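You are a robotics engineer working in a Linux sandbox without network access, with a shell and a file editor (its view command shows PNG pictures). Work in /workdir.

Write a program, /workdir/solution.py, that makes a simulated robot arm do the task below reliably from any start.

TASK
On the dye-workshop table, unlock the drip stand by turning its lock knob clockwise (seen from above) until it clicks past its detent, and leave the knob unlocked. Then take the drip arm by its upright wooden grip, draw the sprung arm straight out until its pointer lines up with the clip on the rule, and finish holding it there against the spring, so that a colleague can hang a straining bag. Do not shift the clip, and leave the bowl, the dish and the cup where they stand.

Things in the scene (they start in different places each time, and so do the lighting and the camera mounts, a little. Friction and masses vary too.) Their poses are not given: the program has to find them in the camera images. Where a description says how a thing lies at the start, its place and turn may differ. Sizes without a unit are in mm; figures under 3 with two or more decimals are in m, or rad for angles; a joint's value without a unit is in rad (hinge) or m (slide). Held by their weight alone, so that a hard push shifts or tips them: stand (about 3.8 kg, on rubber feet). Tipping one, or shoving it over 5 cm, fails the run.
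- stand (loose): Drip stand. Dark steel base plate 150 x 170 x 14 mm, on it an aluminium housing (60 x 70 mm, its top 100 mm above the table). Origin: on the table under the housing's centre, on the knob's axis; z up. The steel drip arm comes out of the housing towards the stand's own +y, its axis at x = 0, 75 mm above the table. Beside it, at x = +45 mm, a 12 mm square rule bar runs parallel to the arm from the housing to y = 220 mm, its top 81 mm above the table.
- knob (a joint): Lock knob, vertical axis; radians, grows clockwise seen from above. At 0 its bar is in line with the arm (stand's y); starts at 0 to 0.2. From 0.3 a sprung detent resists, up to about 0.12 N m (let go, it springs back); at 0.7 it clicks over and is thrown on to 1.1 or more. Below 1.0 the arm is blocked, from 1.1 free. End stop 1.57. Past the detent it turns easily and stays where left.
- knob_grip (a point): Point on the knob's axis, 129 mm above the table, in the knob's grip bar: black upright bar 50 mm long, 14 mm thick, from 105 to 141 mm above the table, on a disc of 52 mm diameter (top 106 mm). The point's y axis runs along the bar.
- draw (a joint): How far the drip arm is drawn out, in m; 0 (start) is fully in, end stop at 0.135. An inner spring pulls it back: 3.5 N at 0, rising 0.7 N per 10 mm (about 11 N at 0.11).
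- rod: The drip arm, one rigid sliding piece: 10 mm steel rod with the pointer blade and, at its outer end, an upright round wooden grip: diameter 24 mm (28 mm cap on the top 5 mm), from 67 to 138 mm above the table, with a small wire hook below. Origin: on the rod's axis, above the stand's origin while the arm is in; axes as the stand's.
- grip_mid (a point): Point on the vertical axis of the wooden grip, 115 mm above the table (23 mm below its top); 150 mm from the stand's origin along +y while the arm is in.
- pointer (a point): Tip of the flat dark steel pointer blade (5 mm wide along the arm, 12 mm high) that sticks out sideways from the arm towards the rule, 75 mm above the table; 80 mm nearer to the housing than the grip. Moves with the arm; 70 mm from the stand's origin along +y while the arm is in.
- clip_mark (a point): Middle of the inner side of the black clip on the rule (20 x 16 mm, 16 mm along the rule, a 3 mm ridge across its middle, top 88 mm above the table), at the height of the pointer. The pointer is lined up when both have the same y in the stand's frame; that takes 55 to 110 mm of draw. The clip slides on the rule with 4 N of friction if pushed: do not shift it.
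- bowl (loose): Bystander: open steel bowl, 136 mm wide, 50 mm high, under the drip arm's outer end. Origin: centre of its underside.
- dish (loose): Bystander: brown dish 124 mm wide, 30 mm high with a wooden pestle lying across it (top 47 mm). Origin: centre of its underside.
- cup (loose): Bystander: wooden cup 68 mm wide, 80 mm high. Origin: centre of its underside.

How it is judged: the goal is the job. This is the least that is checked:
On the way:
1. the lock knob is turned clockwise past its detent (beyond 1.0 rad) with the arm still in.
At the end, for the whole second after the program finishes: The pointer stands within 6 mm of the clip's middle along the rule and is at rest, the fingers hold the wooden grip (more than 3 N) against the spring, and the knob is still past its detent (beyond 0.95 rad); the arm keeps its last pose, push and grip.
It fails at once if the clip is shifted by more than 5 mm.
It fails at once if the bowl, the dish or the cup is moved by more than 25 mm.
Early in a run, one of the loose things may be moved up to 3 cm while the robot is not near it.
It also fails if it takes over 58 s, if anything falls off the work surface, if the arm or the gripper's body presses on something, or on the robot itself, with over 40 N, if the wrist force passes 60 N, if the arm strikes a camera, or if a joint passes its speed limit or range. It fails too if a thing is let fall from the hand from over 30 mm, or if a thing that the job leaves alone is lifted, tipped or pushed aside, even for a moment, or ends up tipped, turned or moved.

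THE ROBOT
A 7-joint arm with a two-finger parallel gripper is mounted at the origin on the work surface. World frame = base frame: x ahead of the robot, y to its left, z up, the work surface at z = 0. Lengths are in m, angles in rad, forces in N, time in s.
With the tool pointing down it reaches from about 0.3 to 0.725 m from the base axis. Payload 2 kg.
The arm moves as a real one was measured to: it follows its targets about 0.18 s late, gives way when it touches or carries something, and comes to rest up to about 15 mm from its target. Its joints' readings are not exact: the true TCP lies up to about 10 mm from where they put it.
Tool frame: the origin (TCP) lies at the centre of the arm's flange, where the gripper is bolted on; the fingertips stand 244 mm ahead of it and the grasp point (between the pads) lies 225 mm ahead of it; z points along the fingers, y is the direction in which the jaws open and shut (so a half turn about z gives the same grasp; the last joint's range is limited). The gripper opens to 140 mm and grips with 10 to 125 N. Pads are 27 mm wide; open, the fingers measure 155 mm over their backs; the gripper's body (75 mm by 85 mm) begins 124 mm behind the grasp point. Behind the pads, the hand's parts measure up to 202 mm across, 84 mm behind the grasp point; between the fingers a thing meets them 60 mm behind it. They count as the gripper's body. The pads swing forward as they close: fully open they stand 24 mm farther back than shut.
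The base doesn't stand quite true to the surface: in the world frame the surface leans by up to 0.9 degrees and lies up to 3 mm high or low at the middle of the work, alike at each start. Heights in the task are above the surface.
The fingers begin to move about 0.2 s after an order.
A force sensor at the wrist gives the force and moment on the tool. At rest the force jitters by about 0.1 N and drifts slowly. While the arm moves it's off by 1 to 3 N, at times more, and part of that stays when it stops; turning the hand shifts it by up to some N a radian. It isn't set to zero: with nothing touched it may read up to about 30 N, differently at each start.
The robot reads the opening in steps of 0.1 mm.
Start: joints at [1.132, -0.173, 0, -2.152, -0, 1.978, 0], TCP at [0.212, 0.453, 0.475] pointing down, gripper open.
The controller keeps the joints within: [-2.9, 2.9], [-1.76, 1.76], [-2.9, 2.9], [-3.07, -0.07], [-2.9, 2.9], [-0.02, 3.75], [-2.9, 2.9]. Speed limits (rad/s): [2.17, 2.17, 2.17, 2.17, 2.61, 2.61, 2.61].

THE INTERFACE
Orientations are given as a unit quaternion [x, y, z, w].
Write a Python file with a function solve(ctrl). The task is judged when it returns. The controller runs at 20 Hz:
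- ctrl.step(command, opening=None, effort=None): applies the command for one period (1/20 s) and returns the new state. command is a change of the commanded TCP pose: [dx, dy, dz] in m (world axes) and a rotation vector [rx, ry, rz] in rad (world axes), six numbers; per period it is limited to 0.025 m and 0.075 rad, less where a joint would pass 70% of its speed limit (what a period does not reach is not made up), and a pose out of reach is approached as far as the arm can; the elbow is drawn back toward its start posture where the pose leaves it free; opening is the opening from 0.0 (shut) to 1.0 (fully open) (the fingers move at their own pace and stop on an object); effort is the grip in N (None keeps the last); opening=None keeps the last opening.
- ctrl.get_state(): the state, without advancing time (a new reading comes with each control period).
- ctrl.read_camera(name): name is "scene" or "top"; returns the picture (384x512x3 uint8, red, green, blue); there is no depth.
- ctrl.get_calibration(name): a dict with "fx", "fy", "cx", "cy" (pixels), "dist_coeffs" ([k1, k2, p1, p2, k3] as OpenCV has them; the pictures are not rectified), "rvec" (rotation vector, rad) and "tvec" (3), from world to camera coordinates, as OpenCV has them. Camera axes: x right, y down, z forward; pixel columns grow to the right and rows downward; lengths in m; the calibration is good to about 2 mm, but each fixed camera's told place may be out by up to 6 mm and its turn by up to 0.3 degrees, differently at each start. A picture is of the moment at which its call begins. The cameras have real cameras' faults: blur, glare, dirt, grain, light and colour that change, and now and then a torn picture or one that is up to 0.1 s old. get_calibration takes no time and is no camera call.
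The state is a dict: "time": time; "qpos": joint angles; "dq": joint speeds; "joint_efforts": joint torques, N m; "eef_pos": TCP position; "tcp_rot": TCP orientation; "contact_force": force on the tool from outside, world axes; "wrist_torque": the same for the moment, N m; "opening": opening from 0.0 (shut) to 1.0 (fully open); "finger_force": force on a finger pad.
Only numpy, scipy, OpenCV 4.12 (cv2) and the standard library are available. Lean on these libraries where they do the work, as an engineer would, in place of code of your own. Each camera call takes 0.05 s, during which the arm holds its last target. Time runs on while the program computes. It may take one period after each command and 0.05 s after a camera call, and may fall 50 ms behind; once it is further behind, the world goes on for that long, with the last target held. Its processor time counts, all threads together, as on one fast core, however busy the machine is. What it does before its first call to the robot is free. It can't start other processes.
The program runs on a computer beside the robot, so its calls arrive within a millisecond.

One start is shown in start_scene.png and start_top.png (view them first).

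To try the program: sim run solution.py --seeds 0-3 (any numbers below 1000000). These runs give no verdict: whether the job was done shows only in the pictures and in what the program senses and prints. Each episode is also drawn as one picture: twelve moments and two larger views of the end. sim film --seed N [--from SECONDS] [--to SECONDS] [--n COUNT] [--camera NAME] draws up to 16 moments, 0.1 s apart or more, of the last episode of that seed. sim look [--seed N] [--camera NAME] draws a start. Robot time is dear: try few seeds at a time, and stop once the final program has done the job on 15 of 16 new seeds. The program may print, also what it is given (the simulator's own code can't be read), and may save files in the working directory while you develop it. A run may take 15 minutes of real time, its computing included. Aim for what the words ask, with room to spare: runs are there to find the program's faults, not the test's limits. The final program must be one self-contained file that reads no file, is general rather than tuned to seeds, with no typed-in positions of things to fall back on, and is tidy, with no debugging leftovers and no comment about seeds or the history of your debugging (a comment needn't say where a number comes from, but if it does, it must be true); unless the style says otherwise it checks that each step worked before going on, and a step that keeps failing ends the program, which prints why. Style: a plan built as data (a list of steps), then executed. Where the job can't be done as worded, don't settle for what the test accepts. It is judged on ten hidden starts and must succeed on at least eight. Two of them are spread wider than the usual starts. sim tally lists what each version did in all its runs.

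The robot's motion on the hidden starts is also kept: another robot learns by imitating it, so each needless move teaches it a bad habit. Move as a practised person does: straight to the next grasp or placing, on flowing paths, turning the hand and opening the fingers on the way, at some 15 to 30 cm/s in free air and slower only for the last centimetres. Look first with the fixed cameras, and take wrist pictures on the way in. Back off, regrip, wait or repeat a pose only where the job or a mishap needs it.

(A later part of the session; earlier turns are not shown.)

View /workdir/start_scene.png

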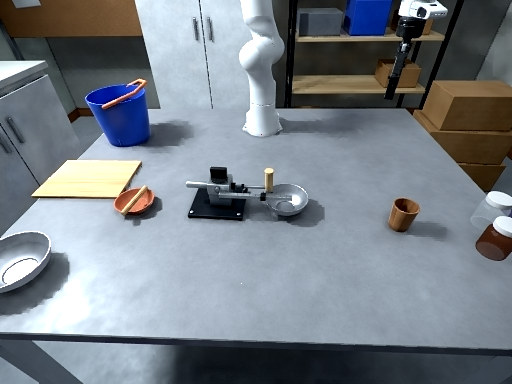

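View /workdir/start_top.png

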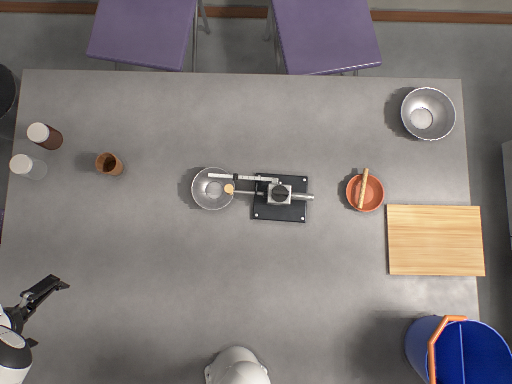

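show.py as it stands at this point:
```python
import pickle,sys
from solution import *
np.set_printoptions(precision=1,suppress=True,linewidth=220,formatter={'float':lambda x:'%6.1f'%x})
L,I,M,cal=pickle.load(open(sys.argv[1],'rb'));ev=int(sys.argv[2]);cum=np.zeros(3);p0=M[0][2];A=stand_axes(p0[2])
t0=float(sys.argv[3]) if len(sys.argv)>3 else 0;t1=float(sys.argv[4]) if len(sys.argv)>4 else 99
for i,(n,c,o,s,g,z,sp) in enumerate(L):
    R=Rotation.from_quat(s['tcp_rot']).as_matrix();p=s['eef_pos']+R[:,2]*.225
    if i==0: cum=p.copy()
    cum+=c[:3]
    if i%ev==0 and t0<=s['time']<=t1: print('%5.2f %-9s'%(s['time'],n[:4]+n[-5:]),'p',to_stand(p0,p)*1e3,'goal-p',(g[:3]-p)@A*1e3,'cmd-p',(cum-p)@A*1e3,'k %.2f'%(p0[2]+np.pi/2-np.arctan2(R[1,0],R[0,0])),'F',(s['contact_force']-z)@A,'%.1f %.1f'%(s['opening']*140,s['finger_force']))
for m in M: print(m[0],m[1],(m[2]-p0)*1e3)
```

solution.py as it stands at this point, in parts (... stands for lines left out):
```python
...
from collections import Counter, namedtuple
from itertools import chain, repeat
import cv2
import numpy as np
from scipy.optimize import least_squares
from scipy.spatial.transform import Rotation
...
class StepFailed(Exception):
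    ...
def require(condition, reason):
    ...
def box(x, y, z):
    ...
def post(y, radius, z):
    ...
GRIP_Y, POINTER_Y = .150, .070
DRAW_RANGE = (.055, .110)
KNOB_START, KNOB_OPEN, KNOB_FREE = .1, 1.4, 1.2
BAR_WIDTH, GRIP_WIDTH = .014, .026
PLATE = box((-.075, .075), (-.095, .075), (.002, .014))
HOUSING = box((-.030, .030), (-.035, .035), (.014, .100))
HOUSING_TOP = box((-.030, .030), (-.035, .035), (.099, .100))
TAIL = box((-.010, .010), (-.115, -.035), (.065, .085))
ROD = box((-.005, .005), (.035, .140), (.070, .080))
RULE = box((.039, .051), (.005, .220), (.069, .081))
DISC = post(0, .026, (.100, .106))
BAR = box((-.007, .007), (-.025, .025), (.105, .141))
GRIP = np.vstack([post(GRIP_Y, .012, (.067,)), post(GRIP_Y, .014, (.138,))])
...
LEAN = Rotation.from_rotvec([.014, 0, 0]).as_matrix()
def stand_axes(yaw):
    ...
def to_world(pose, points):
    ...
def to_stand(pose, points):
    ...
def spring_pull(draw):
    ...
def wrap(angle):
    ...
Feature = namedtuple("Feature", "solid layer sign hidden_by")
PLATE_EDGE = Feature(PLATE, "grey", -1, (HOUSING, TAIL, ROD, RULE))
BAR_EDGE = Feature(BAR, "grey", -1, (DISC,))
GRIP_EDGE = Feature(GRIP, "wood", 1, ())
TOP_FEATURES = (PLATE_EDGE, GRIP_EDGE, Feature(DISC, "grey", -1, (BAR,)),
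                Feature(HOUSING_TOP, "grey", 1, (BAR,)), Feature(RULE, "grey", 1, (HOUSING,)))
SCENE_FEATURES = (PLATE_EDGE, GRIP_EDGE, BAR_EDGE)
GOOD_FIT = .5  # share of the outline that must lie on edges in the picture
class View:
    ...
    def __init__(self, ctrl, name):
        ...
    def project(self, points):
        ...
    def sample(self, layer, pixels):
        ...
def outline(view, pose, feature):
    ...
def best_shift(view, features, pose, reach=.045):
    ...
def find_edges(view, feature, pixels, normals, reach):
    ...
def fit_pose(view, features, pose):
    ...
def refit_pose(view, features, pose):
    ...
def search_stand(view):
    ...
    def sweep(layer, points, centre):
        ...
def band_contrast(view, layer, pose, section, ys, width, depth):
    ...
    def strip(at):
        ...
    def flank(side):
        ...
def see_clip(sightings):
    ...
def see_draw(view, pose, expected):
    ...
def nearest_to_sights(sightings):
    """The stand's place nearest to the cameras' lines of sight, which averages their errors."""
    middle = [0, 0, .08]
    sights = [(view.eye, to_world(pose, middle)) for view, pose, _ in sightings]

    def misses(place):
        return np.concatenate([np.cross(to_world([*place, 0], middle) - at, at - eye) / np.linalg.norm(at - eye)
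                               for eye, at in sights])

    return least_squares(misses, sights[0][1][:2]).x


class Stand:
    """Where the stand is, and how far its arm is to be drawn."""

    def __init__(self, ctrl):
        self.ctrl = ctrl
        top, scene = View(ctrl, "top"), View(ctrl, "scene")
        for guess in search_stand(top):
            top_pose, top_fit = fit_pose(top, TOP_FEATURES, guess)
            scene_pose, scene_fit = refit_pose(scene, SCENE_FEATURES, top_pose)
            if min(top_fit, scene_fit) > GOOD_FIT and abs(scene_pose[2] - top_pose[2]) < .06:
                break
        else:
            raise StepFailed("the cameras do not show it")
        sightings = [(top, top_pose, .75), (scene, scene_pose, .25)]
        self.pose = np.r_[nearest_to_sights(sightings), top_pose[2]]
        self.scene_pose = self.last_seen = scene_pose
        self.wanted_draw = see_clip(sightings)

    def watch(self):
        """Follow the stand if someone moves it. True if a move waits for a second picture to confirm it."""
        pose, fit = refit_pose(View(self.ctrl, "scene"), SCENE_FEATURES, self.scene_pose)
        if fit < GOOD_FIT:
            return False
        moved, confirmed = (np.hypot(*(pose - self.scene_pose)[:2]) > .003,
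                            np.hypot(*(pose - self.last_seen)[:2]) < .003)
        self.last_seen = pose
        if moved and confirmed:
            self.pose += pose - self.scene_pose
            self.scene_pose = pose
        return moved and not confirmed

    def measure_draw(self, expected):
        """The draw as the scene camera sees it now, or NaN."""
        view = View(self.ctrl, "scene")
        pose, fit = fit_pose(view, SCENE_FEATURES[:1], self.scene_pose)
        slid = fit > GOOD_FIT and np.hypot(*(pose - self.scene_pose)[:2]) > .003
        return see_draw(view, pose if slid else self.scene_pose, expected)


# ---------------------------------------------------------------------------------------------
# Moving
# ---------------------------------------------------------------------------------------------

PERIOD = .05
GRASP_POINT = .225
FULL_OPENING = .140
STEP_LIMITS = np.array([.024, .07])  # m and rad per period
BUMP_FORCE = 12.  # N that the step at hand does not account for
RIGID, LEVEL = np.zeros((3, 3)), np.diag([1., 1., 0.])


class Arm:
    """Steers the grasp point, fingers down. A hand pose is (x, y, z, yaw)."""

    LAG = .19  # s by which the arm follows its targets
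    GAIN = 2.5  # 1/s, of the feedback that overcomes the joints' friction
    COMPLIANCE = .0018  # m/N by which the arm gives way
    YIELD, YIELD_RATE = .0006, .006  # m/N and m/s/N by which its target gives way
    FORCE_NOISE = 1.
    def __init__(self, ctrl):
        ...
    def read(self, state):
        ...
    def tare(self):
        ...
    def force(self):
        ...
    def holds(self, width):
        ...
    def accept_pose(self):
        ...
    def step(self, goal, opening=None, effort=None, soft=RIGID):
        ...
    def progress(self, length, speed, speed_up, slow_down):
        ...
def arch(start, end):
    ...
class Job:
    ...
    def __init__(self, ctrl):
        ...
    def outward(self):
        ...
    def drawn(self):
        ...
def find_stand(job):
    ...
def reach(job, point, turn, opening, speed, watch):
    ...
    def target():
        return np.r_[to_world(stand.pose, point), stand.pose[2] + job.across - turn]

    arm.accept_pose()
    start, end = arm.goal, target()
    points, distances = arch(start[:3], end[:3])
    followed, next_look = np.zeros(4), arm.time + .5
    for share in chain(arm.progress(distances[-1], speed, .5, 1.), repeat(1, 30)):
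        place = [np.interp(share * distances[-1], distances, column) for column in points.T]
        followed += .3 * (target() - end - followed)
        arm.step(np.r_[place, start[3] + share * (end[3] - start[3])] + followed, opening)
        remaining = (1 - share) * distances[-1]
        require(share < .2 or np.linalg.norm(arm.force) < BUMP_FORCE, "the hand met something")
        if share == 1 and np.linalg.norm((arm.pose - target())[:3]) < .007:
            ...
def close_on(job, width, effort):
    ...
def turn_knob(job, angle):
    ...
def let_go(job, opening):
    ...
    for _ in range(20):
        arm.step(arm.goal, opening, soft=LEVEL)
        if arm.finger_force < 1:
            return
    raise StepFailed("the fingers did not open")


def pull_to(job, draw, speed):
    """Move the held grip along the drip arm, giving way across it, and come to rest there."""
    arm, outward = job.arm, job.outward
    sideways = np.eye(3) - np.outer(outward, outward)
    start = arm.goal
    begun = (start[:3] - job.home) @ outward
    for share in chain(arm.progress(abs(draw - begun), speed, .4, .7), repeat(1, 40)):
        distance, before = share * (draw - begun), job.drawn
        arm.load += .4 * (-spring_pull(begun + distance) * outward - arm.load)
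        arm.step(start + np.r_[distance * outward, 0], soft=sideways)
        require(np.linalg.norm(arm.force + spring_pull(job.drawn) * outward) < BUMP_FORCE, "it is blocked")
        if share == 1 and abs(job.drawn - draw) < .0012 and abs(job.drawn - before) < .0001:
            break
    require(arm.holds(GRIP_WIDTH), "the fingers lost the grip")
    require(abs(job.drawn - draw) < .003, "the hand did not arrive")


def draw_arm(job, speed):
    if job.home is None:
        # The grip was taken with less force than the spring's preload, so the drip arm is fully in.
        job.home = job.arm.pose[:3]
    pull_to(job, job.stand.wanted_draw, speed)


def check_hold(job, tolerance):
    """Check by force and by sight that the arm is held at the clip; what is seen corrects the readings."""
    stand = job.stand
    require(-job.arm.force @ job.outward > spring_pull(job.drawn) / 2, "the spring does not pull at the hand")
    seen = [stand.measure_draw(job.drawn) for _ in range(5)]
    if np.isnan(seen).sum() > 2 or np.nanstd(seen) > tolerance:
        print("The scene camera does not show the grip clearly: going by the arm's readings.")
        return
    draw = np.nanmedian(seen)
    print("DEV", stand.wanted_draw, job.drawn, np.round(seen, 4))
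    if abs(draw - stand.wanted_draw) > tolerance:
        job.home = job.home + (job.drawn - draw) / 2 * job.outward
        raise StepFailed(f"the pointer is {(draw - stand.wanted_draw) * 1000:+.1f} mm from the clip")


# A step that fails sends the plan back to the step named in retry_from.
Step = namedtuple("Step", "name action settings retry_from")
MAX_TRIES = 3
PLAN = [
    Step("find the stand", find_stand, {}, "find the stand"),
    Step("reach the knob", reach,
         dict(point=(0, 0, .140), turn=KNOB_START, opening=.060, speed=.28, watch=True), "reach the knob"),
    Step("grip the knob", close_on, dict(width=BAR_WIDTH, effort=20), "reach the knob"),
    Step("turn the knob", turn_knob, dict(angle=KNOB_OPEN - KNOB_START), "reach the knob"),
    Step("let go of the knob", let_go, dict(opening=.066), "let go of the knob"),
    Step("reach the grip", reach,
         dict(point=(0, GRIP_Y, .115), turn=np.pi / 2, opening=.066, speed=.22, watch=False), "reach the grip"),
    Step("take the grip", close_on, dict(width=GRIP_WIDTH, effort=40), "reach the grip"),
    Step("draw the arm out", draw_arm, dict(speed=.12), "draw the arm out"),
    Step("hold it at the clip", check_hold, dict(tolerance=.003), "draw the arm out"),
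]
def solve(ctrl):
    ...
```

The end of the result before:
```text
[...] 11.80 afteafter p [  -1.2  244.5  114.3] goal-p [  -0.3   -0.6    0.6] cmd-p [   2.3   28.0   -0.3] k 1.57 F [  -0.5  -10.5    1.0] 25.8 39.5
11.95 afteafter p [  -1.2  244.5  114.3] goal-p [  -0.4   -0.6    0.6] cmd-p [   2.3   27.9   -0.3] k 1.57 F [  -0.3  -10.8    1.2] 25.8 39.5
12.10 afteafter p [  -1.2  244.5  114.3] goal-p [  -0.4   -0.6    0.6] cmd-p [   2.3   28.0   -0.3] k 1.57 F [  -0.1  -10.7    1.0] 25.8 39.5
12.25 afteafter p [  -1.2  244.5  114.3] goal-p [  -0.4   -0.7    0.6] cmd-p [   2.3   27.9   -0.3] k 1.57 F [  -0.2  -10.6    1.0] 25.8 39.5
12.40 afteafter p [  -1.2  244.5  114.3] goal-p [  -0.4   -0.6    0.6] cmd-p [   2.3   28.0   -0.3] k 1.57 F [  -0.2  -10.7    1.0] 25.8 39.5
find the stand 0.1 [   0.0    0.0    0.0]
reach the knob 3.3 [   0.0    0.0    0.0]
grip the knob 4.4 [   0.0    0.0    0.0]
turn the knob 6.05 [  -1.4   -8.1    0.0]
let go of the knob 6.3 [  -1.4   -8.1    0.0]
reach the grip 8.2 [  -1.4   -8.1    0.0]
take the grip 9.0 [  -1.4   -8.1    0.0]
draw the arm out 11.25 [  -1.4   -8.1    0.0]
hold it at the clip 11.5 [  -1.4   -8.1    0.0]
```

```bash
cd /workdir; sed -i 's/^RIGID, LEVEL = .*/RIGID, SUPPLE = np.zeros((3, 3)), np.eye(3)/; s/soft=LEVEL/soft=SUPPLE/' solution.py
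cat > ev.py <<'E'
import pickle,sys,glob
from solution import *
class C:
    def __init__(s,cal,im): s.cal=cal;s.im=im
    def get_calibration(s,n): return s.cal[n]
    def read_camera(s,n): return s.im
tiles=[]
for f in sorted(glob.glob('data/r*')):
    L,I,M,cal=pickle.load(open(f,'rb'));sp=M[-1][3];want=M[-1][4];m={a[0]:a for a in M}
    sc=[i for i in I if i[1]=='scene'];im=np.mean([i[2] for i in sc[-6:]],0).astype(np.uint8);V=View(C(cal,im),'scene')
    V0=View(C(cal,sc[0][2]),'scene');a,_=fit_pose(V0,SCENE_FEATURES[:1],M[0][3]);b,q=fit_pose(V,SCENE_FEATURES[:1],sp)
    c0=see_clip([(V0,M[0][3],1)]);c1=see_clip([(V,sp,1)])
    A=stand_axes(sp[2]);F=lambda n:np.abs([(l[3]['contact_force']-l[5])@A for l in L if l[0] in n] or [[0,0,0]]).max(0).round(0)
    def gp(s): return s['eef_pos']+Rotation.from_quat(s['tcp_rot']).as_matrix()[:,2]*.225
    aft=np.array([gp(l[3]) for l in L if l[0]=='after'])
    kn=[gp(l[3]) for l in L if l[0]=='turn the knob'];gr=[l for l in L if l[0]=='take the grip'][-1]
    print(f[-9:-4],'T%.1f'%M[-1][1],'want %.1f'%(want*1e3),'standΔ',((b-a)*[1e3,1e3,57]).round(1),'clipΔ %.1f'%((c1-c0)*1e3),'handeye',((m['turn the knob'][2]-m['grip the knob'][2])[:2]*1e3).round(0),'grip',(to_stand(M[-1][2],gp(gr[3]))*1e3).round(0),'Fk',F(['grip the knob','turn the knob']),'Fd',F(['take the grip','draw the arm out']),'creep %.1f'%(np.linalg.norm(aft[-1]-aft[0])*1e3))
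    ys=np.arange(-.05,.28,.0006);xs=np.arange(-.085,.075,.0006)
    g=box(xs,[0],[.078])[:,None]+box([0],ys,[0]);t=cv2.remap(im,V.project(to_world(sp,g)).astype(np.float32),None,cv2.INTER_CUBIC)[...,::-1].copy()
    t=(255*(t/max(np.percentile(t,98),1)).clip(0,1)**.7).astype(np.uint8)
    for d in(-.006,.006):
        x=int((want+.07+d+.05)/.0006);cv2.line(t,(x,95),(x,120),(0,0,255),1);cv2.line(t,(x,250),(x,267),(0,0,255),1)
    cv2.putText(t,f[-9:-4],(3,14),0,.5,(0,255,255));tiles.append(t)
while len(tiles)%3: tiles.append(tiles[0]*0)
cv2.imwrite('z.png',np.vstack([np.hstack(tiles[i:i+3]) for i in range(0,len(tiles),3)]))
E
cat solution.py devtail.py > dev.py;  sim run dev.py --seeds 5-12 | grep -v drawn; python3 ev.py
```

View /workdir/z.png

```text
seed 5: ran (14.0 s)
  peaks (forces smoothed over 0.04 s; joint_speed as a share of its limit): {'wrist_N': 9.14, 'joint_speed': 0.44}
  printed:
    DEV 0.07850000000000003 0.07859169807914174 [0.0776 0.0776 0.0776 0.0781 0.0781]
    Done: the knob is unlocked and the drip arm is held at the clip.
    /workdir/data/r1799223274987084639.pkl
seed 6: ran (13.75 s)
  peaks (forces smoothed over 0.04 s; joint_speed as a share of its limit): {'wrist_N': 10.41, 'joint_speed': 0.44}
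  printed:
    DEV 0.09800000000000005 0.09847805548320271 [0.0975 0.0975 0.097  0.0975 0.097 ]
    Done: the knob is unlocked and the drip arm is held at the clip.
    /workdir/data/r1799223275507084920.pkl
seed 7: ran (13.7 s)
  peaks (forces smoothed over 0.04 s; joint_speed as a share of its limit): {'wrist_N': 9.53, 'joint_speed': 0.44}
  printed:
    DEV 0.08550000000000003 0.08610354951880615 [0.0856 0.0856 0.0856 0.0856 0.0856]
    Done: the knob is unlocked and the drip arm is held at the clip.
    /workdir/data/r1799223273073145269.pkl
seed 8: ran (13.65 s)
  peaks (forces smoothed over 0.04 s; joint_speed as a share of its limit): {'wrist_N': 9.17, 'joint_speed': 0.44}
  printed:
    DEV 0.08000000000000003 0.0806501420687111 [0.0777 0.0772 0.0772 0.0772 0.0772]
    Done: the knob is unlocked and the drip arm is held at the clip.
    /workdir/data/r1799223274207713901.pkl
seed 9: ran (14.9 s)
  peaks (forces smoothed over 0.04 s; joint_speed as a share of its limit): {'wrist_N': 10.44, 'joint_speed': 0.44}
  printed:
    DEV 0.09700000000000004 0.09712914831450309 [0.0961 0.0966 0.0966 0.0966 0.0966]
    Done: the knob is unlocked and the drip arm is held at the clip.
    /workdir/data/r1799223294617177761.pkl
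seed 10: ran (13.5 s)
  peaks (forces smoothed over 0.04 s; joint_speed as a share of its limit): {'wrist_N': 10.91, 'joint_speed': 0.44}
  printed:
    DEV 0.10500000000000005 0.10505967763030888 [0.1021 0.1026 0.1026 0.1026 0.1026]
    Done: the knob is unlocked and the drip arm is held at the clip.
    /workdir/data/r1799223294637892679.pkl
seed 11: ran (13.3 s)
  peaks (forces smoothed over 0.04 s; joint_speed as a share of its limit): {'wrist_N': 10.51, 'joint_speed': 0.45}
  printed:
    DEV 0.09850000000000005 0.09808049565826824 [0.0966 0.0966 0.0966 0.0966 0.0971]
    Done: the knob is unlocked and the drip arm is held at the clip.
    /workdir/data/r1799223294813144604.pkl
seed 12: ran (14.25 s)
  peaks (forces smoothed over 0.04 s; joint_speed as a share of its limit): {'wrist_N': 9.29, 'joint_speed': 0.44}
  printed:
    DEV 0.08000000000000003 0.08027927256801823 [0.0753 0.0753 0.0753 0.0753 0.0753]
    Trying again to hold it at the clip: the pointer is -4.7 mm from the clip.
    DEV 0.08000000000000003 0.07959865875183579 [0.0771 0.0771 0.0776 0.0771 0.0771]
    Done: the knob is unlocked and the drip arm is held at the clip.
    /workdir/data/r1799223297952652951.pkl
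8 run
21555 T11.1 want 74.5 standΔ [-0.3  0.1  0. ] clipΔ 0.0 handeye [ 9. -6.] grip [  3. 152. 118.] Fk [4. 1. 4.] Fd [4. 9. 5.] creep 0.0
86705 T11.7 want 108.5 standΔ [ 0. -0.  0.] clipΔ 0.0 handeye [ 1. -5.] grip [ -2. 152. 115.] Fk [2. 1. 7.] Fd [ 5. 12.  3.] creep 0.0
06332 T10.6 want 79.0 standΔ [0.1 0.1 0.2] clipΔ 0.5 handeye [ 6. -9.] grip [ -2. 151. 114.] Fk [3. 3. 3.] Fd [4. 9. 5.] creep 0.1
61094 T11.5 want 100.5 standΔ [0.1 0.  0. ] clipΔ 0.5 handeye [-1. -8.] grip [ -0. 152. 115.] Fk [3. 2. 9.] Fd [ 3. 11.  3.] creep 0.2
45269 T11.3 want 85.5 standΔ [-0.   0.1  0. ] clipΔ 0.0 handeye [ 5. -7.] grip [ -1. 152. 114.] Fk [3. 2. 3.] Fd [ 2. 10.  4.] creep 0.0
13901 T11.2 want 80.0 standΔ [-0.2  0.1 -0. ] clipΔ 0.0 handeye [ 1. -5.] grip [  0. 152. 114.] Fk [3. 1. 5.] Fd [4. 9. 3.] creep 0.0
84639 T11.6 want 78.5 standΔ [-1.   0.3  0.5] clipΔ 1.0 handeye [ 3. -6.] grip [ -2. 152. 115.] Fk [2. 1. 6.] Fd [3. 9. 4.] creep 0.6
84920 T11.3 want 98.0 standΔ [-0.3  0.1  0. ] clipΔ 0.5 handeye [ 4. -5.] grip [ -0. 152. 115.] Fk [3. 2. 4.] Fd [ 4. 11.  3.] creep 0.0
77761 T12.5 want 97.0 standΔ [-1.8 -0.1  0.6] clipΔ 0.5 handeye [ -2. -10.] grip [  1. 151. 115.] Fk [4. 3. 5.] Fd [ 4. 11.  2.] creep 0.6
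92679 T11.1 want 105.0 standΔ [-0.4  0.5  0.2] clipΔ 0.5 handeye [ 3. -7.] grip [  2. 152. 116.] Fk [3. 2. 4.] Fd [ 3. 11.  3.] creep 0.4
44604 T10.9 want 98.5 standΔ [ 0.3 -0.1  0.1] clipΔ 0.0 handeye [ 9. -3.] grip [  3. 152. 117.] Fk [3. 1. 3.] Fd [ 5. 10.  5.] creep 0.3
52951 T11.8 want 80.0 standΔ [-0.  0.  0.] clipΔ 0.5 handeye [ 2. -7.] grip [  2. 151. 114.] Fk [2. 2. 1.] Fd [5. 9. 4.] creep 0.1
```

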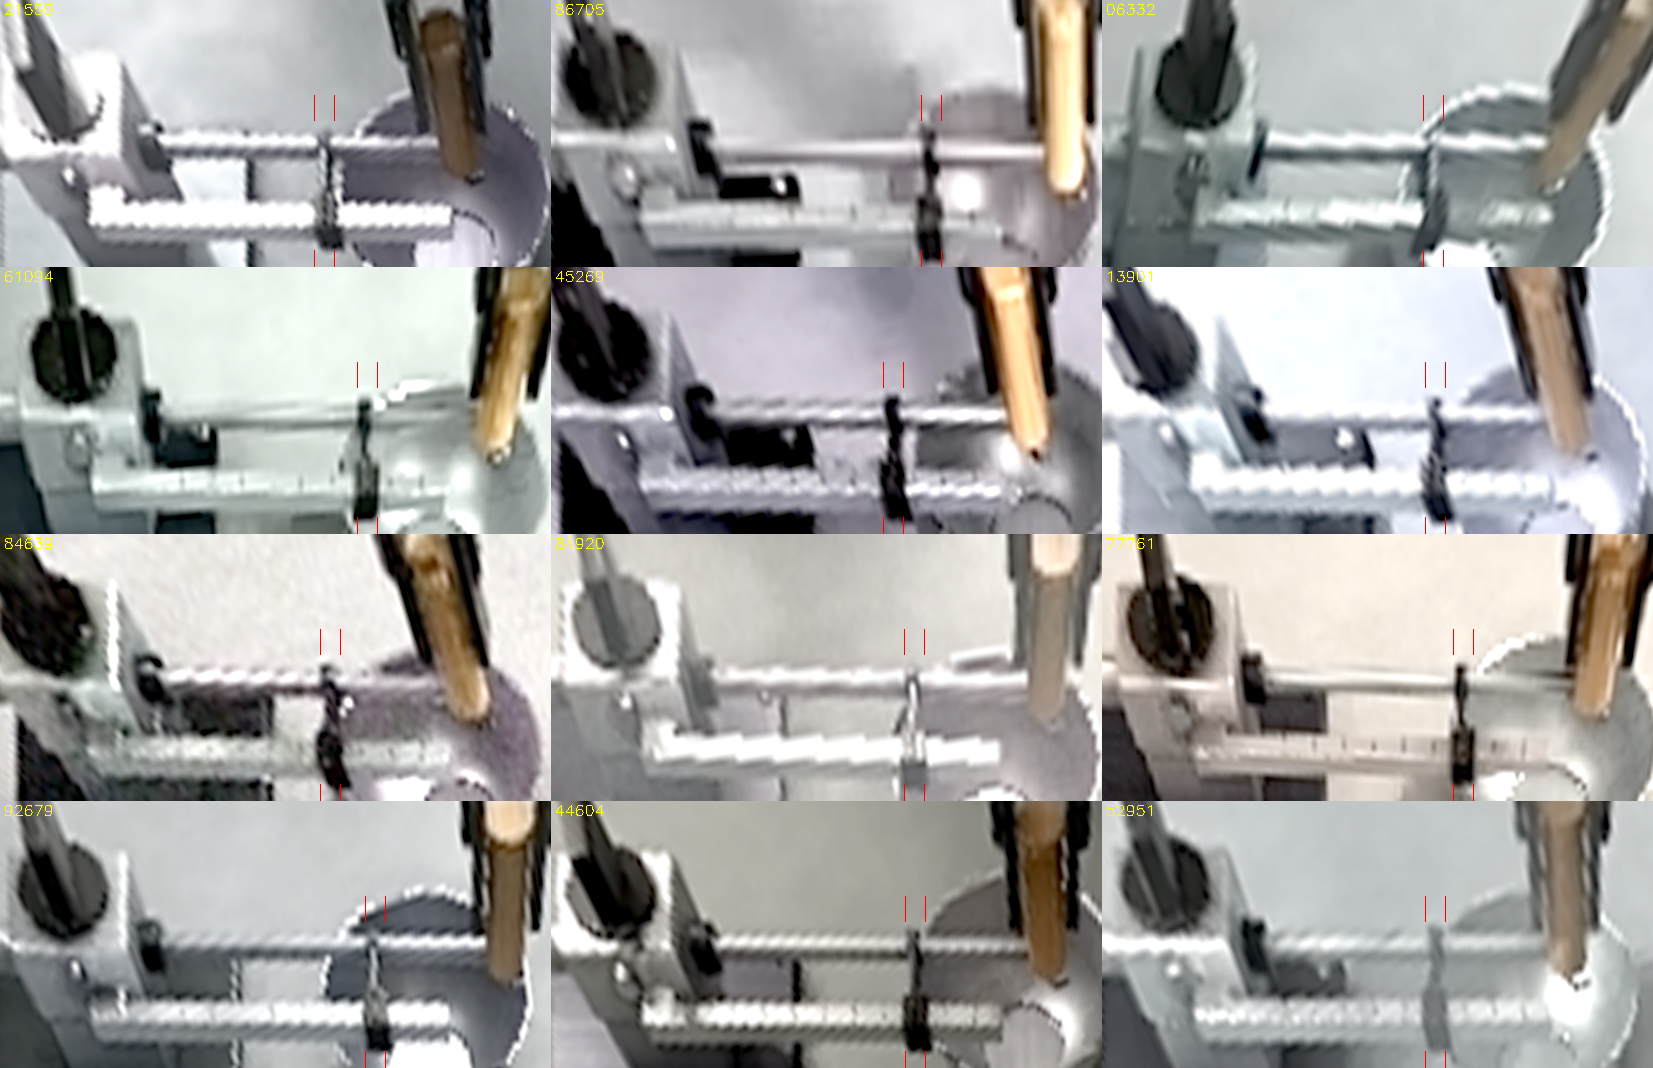

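```bash
cd /workdir; python3 - <<'E'
s=open('solution.py').read()
def rep(a,b):
    global s
    assert a in s,a
    s=s.replace(a,b)
rep('''        self.wanted_draw = see_clip(sightings)
''','''        self.wanted_draw = see_clip(sightings)
        self.draw_zeros = [see_draw(scene, scene_pose, 0)]  # what the camera reads with the arm in
''')
a=s.index("        pose, fit = refit_pose(View(self.ctrl");b=s.index("        self.last_seen = pose\n")
s=s[:a]+'''        view = View(self.ctrl, "scene")
        pose, fit = refit_pose(view, SCENE_FEATURES, self.scene_pose)
        if fit < GOOD_FIT:
            return False
        self.draw_zeros.append(see_draw(view, pose, 0))
        moved = np.hypot(*(pose - self.scene_pose)[:2]) > STAND_MOVED
        confirmed = np.hypot(*(pose - self.last_seen)[:2]) < STAND_MOVED
'''+s[b:]
rep('''        pose, fit = fit_pose(view, SCENE_FEATURES[:1], self.scene_pose)
        slid = fit > GOOD_FIT and np.hypot(*(pose - self.scene_pose)[:2]) > .003
        return see_draw(view, pose if slid else self.scene_pose, expected)
''','''        pose, fit = fit_pose(view, [PLATE_EDGE], self.scene_pose)
        slid = fit > GOOD_FIT and np.hypot(*(pose - self.scene_pose)[:2]) > STAND_MOVED
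        zero = np.median(np.nan_to_num(self.draw_zeros))
        return see_draw(view, pose if slid else self.scene_pose, expected) - zero
''')
rep('''in the picture


class View''','''in the picture
STAND_MOVED = .003  # m between two sightings that is more than their noise


class View''')
rep('''        require(share < .2 or np.linalg.norm(arm.force) < BUMP_FORCE, "the hand met something")
''','''        if remaining > .08:  # the force sensor's zero wanders as the hand travels and turns
            arm.tare()
        if np.linalg.norm(arm.force) > BUMP_FORCE:
            arm.step(arm.pose)
            raise StepFailed("the hand met something")
''')
rep('''        require(np.linalg.norm(arm.force + spring_pull(job.drawn) * outward) < BUMP_FORCE, "it is blocked")
''','''        if np.linalg.norm(arm.force + spring_pull(job.drawn) * outward) > BUMP_FORCE:
            arm.step(start + np.r_[(job.drawn - begun) * outward, 0], soft=sideways)
            raise StepFailed("it is blocked")
''')
rep("COMPLIANCE = .0018","COMPLIANCE = .002")
rep("abs(job.drawn - draw) < .0012 and abs(job.drawn - before) < .0001","abs(job.drawn - draw) < .0015 and abs(job.drawn - before) < .0002")
# merge pull_to into draw_arm
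rep('''def pull_to(job, draw, speed):
    """Move the held grip along the drip arm, giving way across it, and come to rest there."""
    arm, outward = job.arm, job.outward
''','''def draw_arm(job, speed):
    """Draw the held grip to the clip's distance, giving way across the drip arm, and come to rest."""
    arm, outward, draw = job.arm, job.outward, job.stand.wanted_draw
    if job.home is None:
        # The grip was taken with less force than the spring's preload, so the drip arm is fully in.
        job.home = arm.pose[:3]
''')
a=s.index("def draw_arm(job, speed):\n    if job.home");b=s.index("# A step that fails")
s=s[:a]+'''def check_hold(job, tolerance):
    """Check by force and by sight that the drip arm is held at the clip."""
    stand = job.stand
    require(-job.arm.force @ job.outward > spring_pull(job.drawn) / 2, "the spring does not pull at the hand")
    seen = [stand.measure_draw(job.drawn) for _ in range(5)]
    print(f"Draw wanted {stand.wanted_draw * 1000:.1f} mm, by the arm's readings {job.drawn * 1000:.1f} mm.")
    if np.isnan(seen).sum() > 2 or np.nanstd(seen) > tolerance / 2:
        print("The scene camera does not show the grip clearly enough to confirm it.")
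        return
    miss = np.nanmedian(seen) - stand.wanted_draw
    if abs(miss) > tolerance:
        # Camera and readings are trusted alike, so the next draw aims midway between them.
        job.home = job.home + (job.drawn - np.nanmedian(seen)) / 2 * job.outward
        raise StepFailed(f"the camera sees the pointer {miss * 1000:+.1f} mm from the clip")
    print(f"The camera sees the pointer {miss * 1000:+.1f} mm from the clip.")


'''+s[b:]
rep("tolerance=.003","tolerance=.004")
open('solution.py','w').write(s)
d=open('devtail.py').read()
d=d.replace("    def get_calibration(s,n): return s.cal[n]","""    def get_calibration(s,n):
        c=dict(s.cal[n]);sh=np.array(_SHIFT(s.c.get_state()['time']),float)
        c['tvec']=c['tvec']-Rotation.from_rotvec(c['rvec']).as_matrix()@sh;return c""")
open('devtail.py','w').write(d)
E
mv data/r* old/
t(){ (cat solution.py devtail.py; echo "_SHIFT=$1") > dev.py; sim run dev.py --seeds $2 | grep -v drawn; }
t "lambda t:(.022,-.02,0) if t<2.1 else (0,0,0)" 13
t "lambda t:(-.014,.010,.0)" 14
t "lambda t:(.032,0,0)" 15
for f in data/r*; do python3 show.py $f 4 1.8 | cut -c1-170 | awk 'NR<=34 || /^[a-z]/'; echo; done
```

```text
seed 13: ran (13.75 s)
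  peaks (forces smoothed over 0.04 s; joint_speed as a share of its limit): {'wrist_N': 8.92, 'joint_speed': 0.44}
  printed:
    Draw wanted 77.0 mm, by the arm's readings 76.7 mm.
    The camera sees the pointer -1.8 mm from the clip.
    Done: the knob is unlocked and the drip arm is held at the clip.
    /workdir/data/r1799223376811047212.pkl
1 run
seed 14: ran (13.25 s)
  peaks (forces smoothed over 0.04 s; joint_speed as a share of its limit): {'wrist_N': 9.39, 'joint_speed': 0.44}
  printed:
    Draw wanted 83.0 mm, by the arm's readings 81.6 mm.
    The camera sees the pointer -1.4 mm from the clip.
    Done: the knob is unlocked and the drip arm is held at the clip.
    /workdir/data/r1799223397894395177.pkl
1 run
seed 15: ran (13.7 s)
  peaks (forces smoothed over 0.04 s; joint_speed as a share of its limit): {'wrist_N': 10.88, 'joint_speed': 0.43}
  printed:
    Draw wanted 103.5 mm, by the arm's readings 103.3 mm.
    The camera sees the pointer -2.2 mm from the clip.
    Done: the knob is unlocked and the drip arm is held at the clip.
    /workdir/data/r1799223421212288240.pkl
1 run
 1.95 reac knob p [-254.4  251.4  241.7] goal-p [  43.1  -25.5   -0.1] cmd-p [  47.6  -37.2   -1.6] k 0.17 F [  -0.8   -0.4   -0.4] 60.0 0.0
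 2.20 reac knob p [-200.7  199.4  240.4] goal-p [  27.6  -14.2   -2.3] cmd-p [  44.8  -30.3   -4.6] k 0.16 F [   0.3   -0.5    0.6] 60.0 0.0
 2.45 reac knob p [-156.5  156.2  234.2] goal-p [  24.2  -21.6   -5.0] cmd-p [  37.0  -26.9   -7.5] k 0.14 F [   0.3    0.4    0.5] 60.0 0.0
 2.70 reac knob p [-118.0  115.5  224.3] goal-p [  16.9  -17.0   -5.0] cmd-p [  40.7  -29.8  -11.3] k 0.13 F [   1.9   -0.9   -0.8] 60.0 0.0
 2.90 reac knob p [ -85.8   82.7  213.8] goal-p [  27.1  -30.2  -15.0] cmd-p [  43.0  -33.9  -20.7] k 0.12 F [  -1.2    0.1    0.7] 60.0 0.0
 3.15 reac knob p [ -47.4   37.4  188.2] goal-p [  16.2  -14.6  -19.7] cmd-p [  29.2  -15.3  -27.2] k 0.11 F [  -1.9   -0.9    1.4] 60.0 0.0
 3.35 reac knob p [ -29.4   19.8  160.5] goal-p [   4.0   -3.4  -12.4] cmd-p [  15.6   -1.3  -16.6] k 0.10 F [   0.0   -0.9   -0.8] 60.0 0.0
 3.55 reac knob p [ -23.2   15.9  140.4] goal-p [  -1.7   -0.1    0.2] cmd-p [   9.5    2.5   -0.3] k 0.09 F [   0.2   -0.6   -1.0] 60.0 0.0
 3.75 grip knob p [ -20.8   18.5  137.3] goal-p [  -4.1   -2.7    2.7] cmd-p [   5.8   -0.7    4.7] k 0.09 F [  -0.6   -0.2    0.1] 60.0 0.0
 3.95 grip knob p [ -18.5   19.0  137.8] goal-p [  -6.4   -3.2    2.2] cmd-p [   0.9   -2.7    5.4] k 0.09 F [  -0.3   -0.7   -0.2] 50.3 0.0
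 4.15 grip knob p [ -18.5   18.8  137.8] goal-p [  -6.4   -3.1    2.2] cmd-p [   0.7   -4.5    6.6] k 0.10 F [   0.1    0.1   -0.2] 34.1 0.0
 4.35 grip knob p [ -18.5   17.4  139.0] goal-p [  -6.5   -1.7    1.0] cmd-p [   0.5   -4.7    6.3] k 0.09 F [  -2.1    0.5   -1.0] 22.1 1.1
 4.55 grip knob p [ -22.4   17.4  139.2] goal-p [  -2.5   -1.7    0.8] cmd-p [   3.0   -5.5    6.6] k 0.09 F [  -1.6    0.7   -0.6] 13.0 21.5
 4.75 turn knob p [ -22.4   17.4  139.2] goal-p [  -0.0    0.1   -0.0] cmd-p [   1.9   -4.8    5.6] k 0.09 F [  -1.8    0.8   -0.9] 13.0 21.4
 4.95 turn knob p [ -21.5   17.2  139.2] goal-p [  -0.9    0.2   -0.0] cmd-p [   0.3   -4.2    4.9] k 0.18 F [  -0.9    0.5   -1.5] 13.0 21.4
 5.15 turn knob p [ -19.6   16.8  139.3] goal-p [  -2.8    0.6   -0.1] cmd-p [  -1.2   -4.0    0.8] k 0.37 F [   1.5    0.6   -3.2] 13.0 21.0
 5.35 turn knob p [ -17.6   15.9  139.2] goal-p [  -4.8    1.5   -0.0] cmd-p [  -2.4   -2.2   -1.2] k 0.58 F [   1.0   -0.9   -2.0] 13.0 21.1
 5.55 turn knob p [ -15.8   14.4  139.2] goal-p [  -6.7    3.0    0.0] cmd-p [  -4.0   -1.2   -1.6] k 0.81 F [   1.2   -0.9   -1.4] 13.0 21.2
 5.75 turn knob p [ -14.3   12.5  139.2] goal-p [  -8.2    4.9    0.0] cmd-p [  -4.4   -0.0   -3.1] k 1.04 F [   2.0   -1.7   -2.3] 13.0 21.4
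 5.95 turn knob p [ -13.3   10.4  139.2] goal-p [  -9.1    7.0    0.0] cmd-p [  -4.8    1.6   -3.1] k 1.24 F [   1.4   -1.2    0.4] 13.0 21.3
 6.15 turn knob p [ -13.0    9.2  139.1] goal-p [  -9.4    8.2    0.1] cmd-p [  -3.7    2.1   -3.1] k 1.36 F [   1.4   -0.6    1.9] 13.0 21.6
 6.35 let  knob p [ -12.8    8.8  139.1] goal-p [  -9.6    8.7    0.1] cmd-p [  -3.6    2.2    0.8] k 1.40 F [   0.6   -0.7    2.2] 13.0 21.6
 6.55 reac grip p [ -12.9   11.7  138.3] goal-p [   0.0   -2.5    0.7] cmd-p [  -3.5   -0.8    1.9] k 1.41 F [   0.4    0.8   -1.1] 47.9 0.0
 6.75 reac grip p [ -13.1   13.9  137.8] goal-p [   0.1   -3.9   11.6] cmd-p [  -3.5   -3.1   19.0] k 1.41 F [  -0.2   -0.2   -0.4] 66.0 0.0
 6.95 reac grip p [ -13.5   14.9  152.1] goal-p [  -0.4    7.1   29.3] cmd-p [  -4.3   11.7   40.4] k 1.42 F [  -0.8   -0.4   -0.7] 66.0 0.0
 7.15 reac grip p [ -13.9   33.7  188.7] goal-p [  -2.5   23.4   17.5] cmd-p [  -6.6   30.1   25.0] k 1.44 F [  -0.7    1.8    1.5] 66.0 0.0
 7.35 reac grip p [ -17.2   72.8  212.8] goal-p [  -2.3   27.6   -7.1] cmd-p [  -6.7   32.3   -6.2] k 1.47 F [   0.1   -1.3    0.4] 66.0 0.0
 7.55 reac grip p [ -21.9  115.7  207.6] goal-p [  -0.2   19.9  -25.4] cmd-p [  -4.2   18.7  -31.0] k 1.50 F [   0.1    1.3    0.4] 66.0 0.0
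 7.75 reac grip p [ -25.2  142.8  178.7] goal-p [   1.9    9.5  -28.0] cmd-p [  -0.7    2.9  -36.3] k 1.53 F [   0.3    1.8   -0.5] 66.0 0.0
 7.95 reac grip p [ -25.0  150.0  141.6] goal-p [   1.5    6.5  -14.0] cmd-p [   0.1   -0.9  -20.8] k 1.55 F [   0.9    0.5   -2.6] 66.0 0.0
 8.15 reac grip p [ -24.0  150.8  119.2] goal-p [   0.5    6.2   -2.3] cmd-p [  -0.3    1.2   -4.9] k 1.57 F [   0.5    1.0   -2.5] 66.0 0.0
 8.35 reac grip p [ -23.4  154.0  115.1] goal-p [  -0.1    2.9   -0.1] cmd-p [  -0.8    0.5   -0.3] k 1.57 F [   0.1    0.9   -1.7] 66.0 0.0
 8.55 take grip p [ -23.5  156.9  115.1] goal-p [  -0.0    0.0   -0.1] cmd-p [  -0.8   -1.6   -0.2] k 1.57 F [   0.3    1.0   -2.2] 66.0 0.0
 8.75 take grip p [ -23.6  158.0  115.1] goal-p [   0.1   -1.0   -0.1] cmd-p [  -0.6   -2.7   -0.2] k 1.57 F [   0.1   -0.5    0.4] 48.1 0.0
find the stand 0.1 [   0.0    0.0    0.0]
reach the knob 3.65 [ -21.6   20.1    0.9]
grip the knob 4.55 [ -21.6   20.1    0.9]
turn the knob 6.2 [ -21.7   11.1    0.9]
let go of the knob 6.45 [ -21.7   11.1    0.9]
reach the grip 8.35 [ -21.7   11.1    0.9]
take the grip 9.15 [ -21.7   11.1    0.9]
draw the arm out 11.1 [ -21.7   11.1    0.9]
hold it at the clip 11.35 [ -21.7   11.1    0.9]

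 1.95 reac knob p [ -86.6  266.7  238.0] goal-p [  22.9  -39.7    0.4] cmd-p [  18.4  -52.3   -2.0] k 0.34 F [  -1.6    1.6   -0.9] 60.0 0.0
 2.20 reac knob p [ -68.3  201.9  234.9] goal-p [  19.8  -28.5   -2.3] cmd-p [  23.7  -49.8   -5.4] k 0.28 F [   1.1   -2.3    1.0] 60.0 0.0
 2.40 reac knob p [ -49.6  149.3  229.4] goal-p [  19.8  -42.3   -8.6] cmd-p [  27.1  -56.0  -11.7] k 0.24 F [   0.5    1.0   -0.8] 60.0 0.0
 2.65 reac knob p [ -27.2   81.0  213.6] goal-p [  14.7  -35.5  -14.2] cmd-p [  24.8  -47.6  -20.1] k 0.19 F [  -0.4    0.0    0.0] 60.0 0.0
 2.85 reac knob p [ -11.2   39.3  193.7] goal-p [   7.8  -26.6  -19.4] cmd-p [  18.0  -34.1  -26.0] k 0.15 F [   0.2   -0.8    0.8] 60.0 0.0
 3.05 reac knob p [  -1.9    9.2  166.9] goal-p [   1.6   -7.8  -15.4] cmd-p [  11.3  -13.6  -19.8] k 0.12 F [  -1.0   -1.4   -1.0] 60.0 0.0
 3.25 reac knob p [   1.0   -1.9  144.7] goal-p [  -1.0    2.0   -3.4] cmd-p [   8.3   -3.0   -4.4] k 0.10 F [   0.4   -0.4   -1.2] 60.0 0.0
 3.45 grip knob p [   2.0   -2.4  137.6] goal-p [  -2.0    2.4    2.4] cmd-p [   6.6   -1.2    3.5] k 0.09 F [  -0.2    0.0    0.1] 60.0 0.0
 3.65 grip knob p [   3.9   -2.0  138.0] goal-p [  -3.9    2.0    2.0] cmd-p [   3.3   -0.5    4.4] k 0.09 F [  -0.0   -0.1   -0.2] 55.3 0.0
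 3.85 grip knob p [   4.4   -1.4  137.4] goal-p [  -4.4    1.4    2.6] cmd-p [   2.3   -0.3    6.1] k 0.09 F [   0.1   -0.1   -0.0] 37.1 0.0
 4.05 grip knob p [   8.8   -1.1  138.7] goal-p [  -8.8    1.1    1.3] cmd-p [  -2.0   -0.4    5.9] k 0.09 F [   1.7   -0.6   -0.2] 25.1 0.4
 4.25 grip knob p [  13.7   -1.2  139.7] goal-p [ -13.7    1.2    0.3] cmd-p [  -4.2   -0.5    5.3] k 0.09 F [   3.9   -2.0   -3.2] 13.7 17.1
 4.45 grip knob p [  14.1   -1.4  139.7] goal-p [ -14.1    1.4    0.3] cmd-p [  -3.3   -0.5    5.4] k 0.09 F [   1.3   -0.1   -0.4] 13.5 19.0
 4.65 turn knob p [  14.2   -1.4  139.7] goal-p [  -0.1    0.1    0.0] cmd-p [  -3.5   -0.4    5.4] k 0.09 F [   1.3    0.1   -0.1] 13.5 19.0
 4.85 turn knob p [  15.6   -1.5  139.8] goal-p [  -1.5    0.1   -0.1] cmd-p [  -0.6   -1.4    1.7] k 0.19 F [   5.5   -1.8   -4.9] 13.5 20.4
 5.05 turn knob p [  19.5   -2.4  139.8] goal-p [  -5.5    1.0   -0.0] cmd-p [  -0.2   -2.1   -1.2] k 0.37 F [   4.1   -1.6   -2.3] 13.5 20.1
 5.25 turn knob p [  23.5   -4.1  139.8] goal-p [  -9.4    2.7   -0.0] cmd-p [   0.3   -2.0   -2.2] k 0.58 F [   4.6   -1.5   -1.2] 13.5 21.7
 5.45 turn knob p [  27.5   -7.0  139.8] goal-p [ -13.4    5.6   -0.0] cmd-p [  -0.7   -0.6   -2.7] k 0.80 F [   2.7   -2.3   -0.6] 13.5 20.1
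 5.65 turn knob p [  30.9  -11.3  139.8] goal-p [ -16.8    9.9   -0.1] cmd-p [   0.3    1.0   -3.9] k 1.03 F [   4.8   -2.8   -1.5] 13.1 19.3
 5.85 turn knob p [  33.1  -15.4  139.9] goal-p [ -19.0   14.0   -0.2] cmd-p [  -1.2    3.8   -2.1] k 1.25 F [   1.2   -2.6    0.6] 13.1 19.6
 6.05 turn knob p [  33.7  -17.9  139.9] goal-p [ -19.6   16.5   -0.2] cmd-p [  -1.2    4.1   -2.3] k 1.36 F [   1.2   -3.0    1.0] 13.1 19.5
 6.25 let  knob p [  33.9  -18.7  139.9] goal-p [ -19.8   17.3   -0.2] cmd-p [  -0.3    3.5   -2.0] k 1.40 F [   1.1   -2.0    0.6] 13.1 19.4
 6.45 reac grip p [  32.6  -15.9  138.6] goal-p [   0.9   -2.5    1.1] cmd-p [   1.0    0.6    0.3] k 1.40 F [   0.1    1.4   -0.5] 47.9 0.0
 6.65 reac grip p [  33.2  -13.2  139.1] goal-p [   0.3   -4.4   11.0] cmd-p [   0.6   -2.2   16.5] k 1.41 F [   0.2    0.2   -0.2] 66.0 0.0
 6.85 reac grip p [  36.1  -12.1  152.4] goal-p [  -4.3    6.5   29.7] cmd-p [  -5.1   12.3   38.5] k 1.42 F [  -0.2   -0.6   -1.4] 66.0 0.0
 7.05 reac grip p [  37.1    5.0  185.1] goal-p [ -10.4   24.5   21.5] cmd-p [ -13.9   32.2   27.6] k 1.45 F [  -0.9   -0.2    1.0] 66.0 0.0
 7.25 reac grip p [  35.9   40.5  213.6] goal-p [ -15.5   31.9   -8.2] cmd-p [ -23.1   38.7   -7.1] k 1.47 F [   0.8   -0.2    0.9] 66.0 0.0
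 7.45 reac grip p [  25.0   84.2  207.3] goal-p [  -9.8   22.7  -25.8] cmd-p [ -21.9   26.0  -31.9] k 1.50 F [  -1.2    1.2   -0.2] 66.0 0.0
 7.65 reac grip p [  13.4  114.1  173.2] goal-p [  -0.7    9.0  -23.2] cmd-p [ -14.1    8.1  -30.7] k 1.53 F [  -0.6    2.3   -2.4] 66.0 0.0
 7.85 reac grip p [   3.4  124.3  141.4] goal-p [   8.5    2.8  -14.3] cmd-p [  -2.5    0.2  -18.7] k 1.55 F [  -1.0    0.9   -2.3] 66.0 0.0
 8.05 reac grip p [   2.2  125.4  124.3] goal-p [   9.6    2.1   -7.4] cmd-p [   3.5   -0.0   -9.2] k 1.57 F [  -0.2    0.7   -2.8] 66.0 0.0
 8.25 reac grip p [   5.3  126.2  117.1] goal-p [   6.5    1.2   -2.1] cmd-p [   4.6    0.1   -3.7] k 1.57 F [  -0.1    0.5   -2.5] 66.0 0.0
 8.45 take grip p [   6.9  127.9  114.9] goal-p [   4.9   -0.4    0.1] cmd-p [   6.0   -1.3   -1.9] k 1.57 F [  -0.6    0.6   -1.9] 66.0 0.0
 8.65 take grip p [   7.8  128.8  114.5] goal-p [   4.1   -1.4    0.5] cmd-p [   7.4   -2.4   -1.3] k 1.57 F [  -0.1    0.0   -0.1] 48.1 0.0
find the stand 0.1 [   0.0    0.0    0.0]
reach the knob 3.4 [   0.0    0.0    0.0]
grip the knob 4.45 [   0.0    0.0    0.0]
turn the knob 6.1 [  16.2  -19.6    0.0]
let go of the knob 6.35 [  16.2  -19.6    0.0]
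reach the grip 8.25 [  16.2  -19.6    0.0]
take the grip 9.05 [  16.2  -19.6    0.0]
draw the arm out 10.6 [  16.2  -19.6    0.0]
hold it at the clip 10.85 [  16.2  -19.6    0.0]

 1.95 reac knob p [-179.6   88.0  235.4] goal-p [  47.8  -11.1   -4.8] cmd-p [  58.9  -17.1   -8.4] k 0.10 F [  -1.8    0.6    0.7] 60.0 0.0
 2.20 reac knob p [-111.5   55.1  225.6] goal-p [  27.2   -5.7   -5.8] cmd-p [  50.1  -11.4  -14.0] k 0.10 F [   1.7   -0.3   -0.3] 60.0 0.0
 2.40 reac knob p [ -66.1   35.0  211.4] goal-p [  34.5  -16.3  -15.7] cmd-p [  48.0  -12.3  -23.0] k 0.10 F [   0.9    0.3    0.6] 60.0 0.0
 2.65 reac knob p [ -18.5    9.8  181.0] goal-p [  14.3   -7.1  -18.3] cmd-p [  24.1    0.1  -25.1] k 0.10 F [   1.1   -0.4    0.2] 60.0 0.0
 2.85 reac knob p [  -1.7    2.0  154.1] goal-p [   1.5   -1.8   -9.0] cmd-p [   9.9    6.5  -11.1] k 0.10 F [   0.6    0.1   -0.6] 60.0 0.4
 3.05 reac knob p [   0.3    2.7  140.2] goal-p [  -0.3   -2.7   -0.1] cmd-p [   7.7    5.1    1.1] k 0.09 F [   0.6    0.2   -0.4] 60.0 0.2
 3.25 grip knob p [   1.0    4.1  139.3] goal-p [  -1.0   -4.1    0.7] cmd-p [   6.8    2.0    2.8] k 0.09 F [  -0.3    0.6   -0.3] 60.0 0.5
 3.45 grip knob p [  -3.9    5.7  140.2] goal-p [   3.9   -5.7   -0.2] cmd-p [  10.7   -1.9    2.1] k 0.09 F [  -3.0   -0.0    1.4] 45.4 1.9
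 3.65 grip knob p [ -10.2    6.3  141.2] goal-p [  10.2   -6.3   -1.2] cmd-p [  11.8   -4.6    0.8] k 0.09 F [  -6.0    0.0    1.0] 31.3 3.2
 3.85 grip knob p [ -16.1    6.7  141.7] goal-p [  16.1   -6.7   -1.7] cmd-p [  11.8   -7.1   -0.4] k 0.09 F [  -4.5    0.4    1.9] 19.3 3.3
 4.05 grip knob p [ -17.3    6.8  141.9] goal-p [  17.3   -6.8   -1.9] cmd-p [  10.1   -9.4   -1.6] k 0.09 F [  -3.6    1.0    2.6] 16.1 18.1
 4.25 grip knob p [ -17.5    6.7  141.9] goal-p [  17.5   -6.7   -1.9] cmd-p [   7.6  -11.5   -2.7] k 0.09 F [  -2.5    1.8    2.4] 16.1 17.8
 4.45 grip knob p [ -17.8    6.8  141.9] goal-p [  17.8   -6.8   -1.9] cmd-p [   5.9  -13.9   -3.6] k 0.10 F [  -2.0    2.5    3.1] 15.8 18.0
 4.65 turn knob p [ -18.0    7.1  141.9] goal-p [   0.2   -0.3    0.0] cmd-p [   5.0  -10.8   -1.1] k 0.10 F [  -1.0    1.9    1.6] 15.5 18.0
 4.85 turn knob p [ -16.9    7.7  141.7] goal-p [  -0.9   -0.9    0.2] cmd-p [   4.0   -9.5   -0.8] k 0.20 F [   0.9    2.7   -0.8] 14.3 18.6
 5.05 turn knob p [ -15.1    6.4  141.7] goal-p [  -2.7    0.4    0.1] cmd-p [   2.5   -8.4   -1.0] k 0.38 F [   1.9    0.5   -1.3] 13.1 19.3
 5.25 turn knob p [ -11.2    4.3  141.8] goal-p [  -6.6    2.5    0.1] cmd-p [   0.5   -5.7   -2.5] k 0.59 F [   3.8   -0.1   -2.5] 13.1 19.3
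 5.45 turn knob p [  -7.4    1.0  141.7] goal-p [ -10.4    5.8    0.1] cmd-p [   2.0   -3.3   -3.8] k 0.81 F [   3.8   -1.0   -0.3] 13.1 19.5
 5.65 turn knob p [  -4.4   -3.3  141.7] goal-p [ -13.4   10.1    0.1] cmd-p [   3.0   -0.8   -4.6] k 1.04 F [   4.5   -1.7   -0.1] 13.1 19.9
 5.85 turn knob p [  -2.4   -7.6  141.8] goal-p [ -15.4   14.4    0.1] cmd-p [   4.7    0.9   -3.5] k 1.25 F [   3.3   -3.4   -0.1] 13.1 19.4
 6.05 turn knob p [  -1.5  -10.4  141.8] goal-p [ -16.3   17.2    0.1] cmd-p [   4.9    1.8   -3.1] k 1.37 F [   0.8   -1.8    2.1] 13.1 19.5
 6.25 let  knob p [  -1.3  -11.3  141.7] goal-p [ -16.5   18.2    0.1] cmd-p [   5.3    1.1   -0.7] k 1.40 F [   1.4   -1.7    2.2] 13.1 19.6
 6.45 reac grip p [  -1.1  -10.4  141.7] goal-p [  -0.2   -1.0    0.1] cmd-p [   5.1    0.3   -0.1] k 1.41 F [   0.8    0.8   -1.2] 47.9 0.0
 6.65 reac grip p [  -0.3   -8.1  142.7] goal-p [  -1.1   -2.5    9.4] cmd-p [   3.9   -1.0   14.9] k 1.42 F [  -0.4   -0.2   -0.4] 66.0 0.0
 6.85 reac grip p [   2.8   -4.3  155.3] goal-p [  -6.0    6.9   28.4] cmd-p [  -3.0   12.8   36.1] k 1.43 F [  -0.1   -0.3   -0.5] 66.0 0.0
 7.05 reac grip p [   0.2   16.2  186.8] goal-p [  -8.5   22.9   19.1] cmd-p [  -8.4   29.6   23.7] k 1.45 F [  -0.1   -0.2    0.9] 66.0 0.0
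 7.25 reac grip p [  -9.9   54.4  209.5] goal-p [  -4.3   27.7   -6.1] cmd-p [  -5.8   31.9   -6.0] k 1.47 F [   0.3    0.1    0.8] 66.0 0.0
 7.45 reac grip p [ -24.7   92.7  204.3] goal-p [   5.9   23.8  -24.9] cmd-p [   6.5   22.9  -30.5] k 1.50 F [  -1.1    1.1    0.8] 66.0 0.0
 7.65 reac grip p [ -29.2  117.5  172.9] goal-p [   8.2   14.8  -24.5] cmd-p [  14.5   11.4  -31.6] k 1.53 F [  -1.3    0.2   -0.5] 66.0 0.0
 7.85 reac grip p [ -24.1  127.0  136.9] goal-p [   2.7    9.1  -10.6] cmd-p [  12.7    7.4  -14.7] k 1.56 F [   1.1   -0.6   -0.7] 66.0 0.0
 8.05 reac grip p [ -19.3  130.5  117.7] goal-p [  -2.1    6.0   -1.1] cmd-p [   8.3    7.5   -0.3] k 1.57 F [  -0.7    0.6   -1.3] 66.0 0.0
 8.25 reac grip p [ -18.2  134.7  115.9] goal-p [  -3.3    1.8   -0.9] cmd-p [   5.8    5.6    2.2] k 1.57 F [  -0.8    0.3   -1.1] 66.0 0.0
 8.45 take grip p [ -17.9  138.0  117.8] goal-p [  -3.5   -1.6   -2.8] cmd-p [   3.7    2.3   -0.4] k 1.57 F [  -0.5    0.2   -0.6] 66.0 0.0
 8.65 take grip p [ -18.4  138.9  117.7] goal-p [  -3.0   -2.4   -2.7] cmd-p [   2.6    1.1   -1.8] k 1.57 F [  -0.2    0.2   -0.1] 48.1 0.0
find the stand 0.1 [   0.0    0.0    0.0]
reach the knob 3.1 [   0.0    0.0    0.0]
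grip the knob 4.45 [   0.0    0.0    0.0]
turn the knob 6.1 [ -24.6   -6.0    0.0]
let go of the knob 6.35 [ -24.6   -6.0    0.0]
reach the grip 8.25 [ -24.6   -6.0    0.0]
take the grip 9.4 [ -24.6   -6.0    0.0]
draw the arm out 11.05 [ -24.6   -6.0    0.0]
hold it at the clip 11.3 [ -24.6   -6.0    0.0]
```

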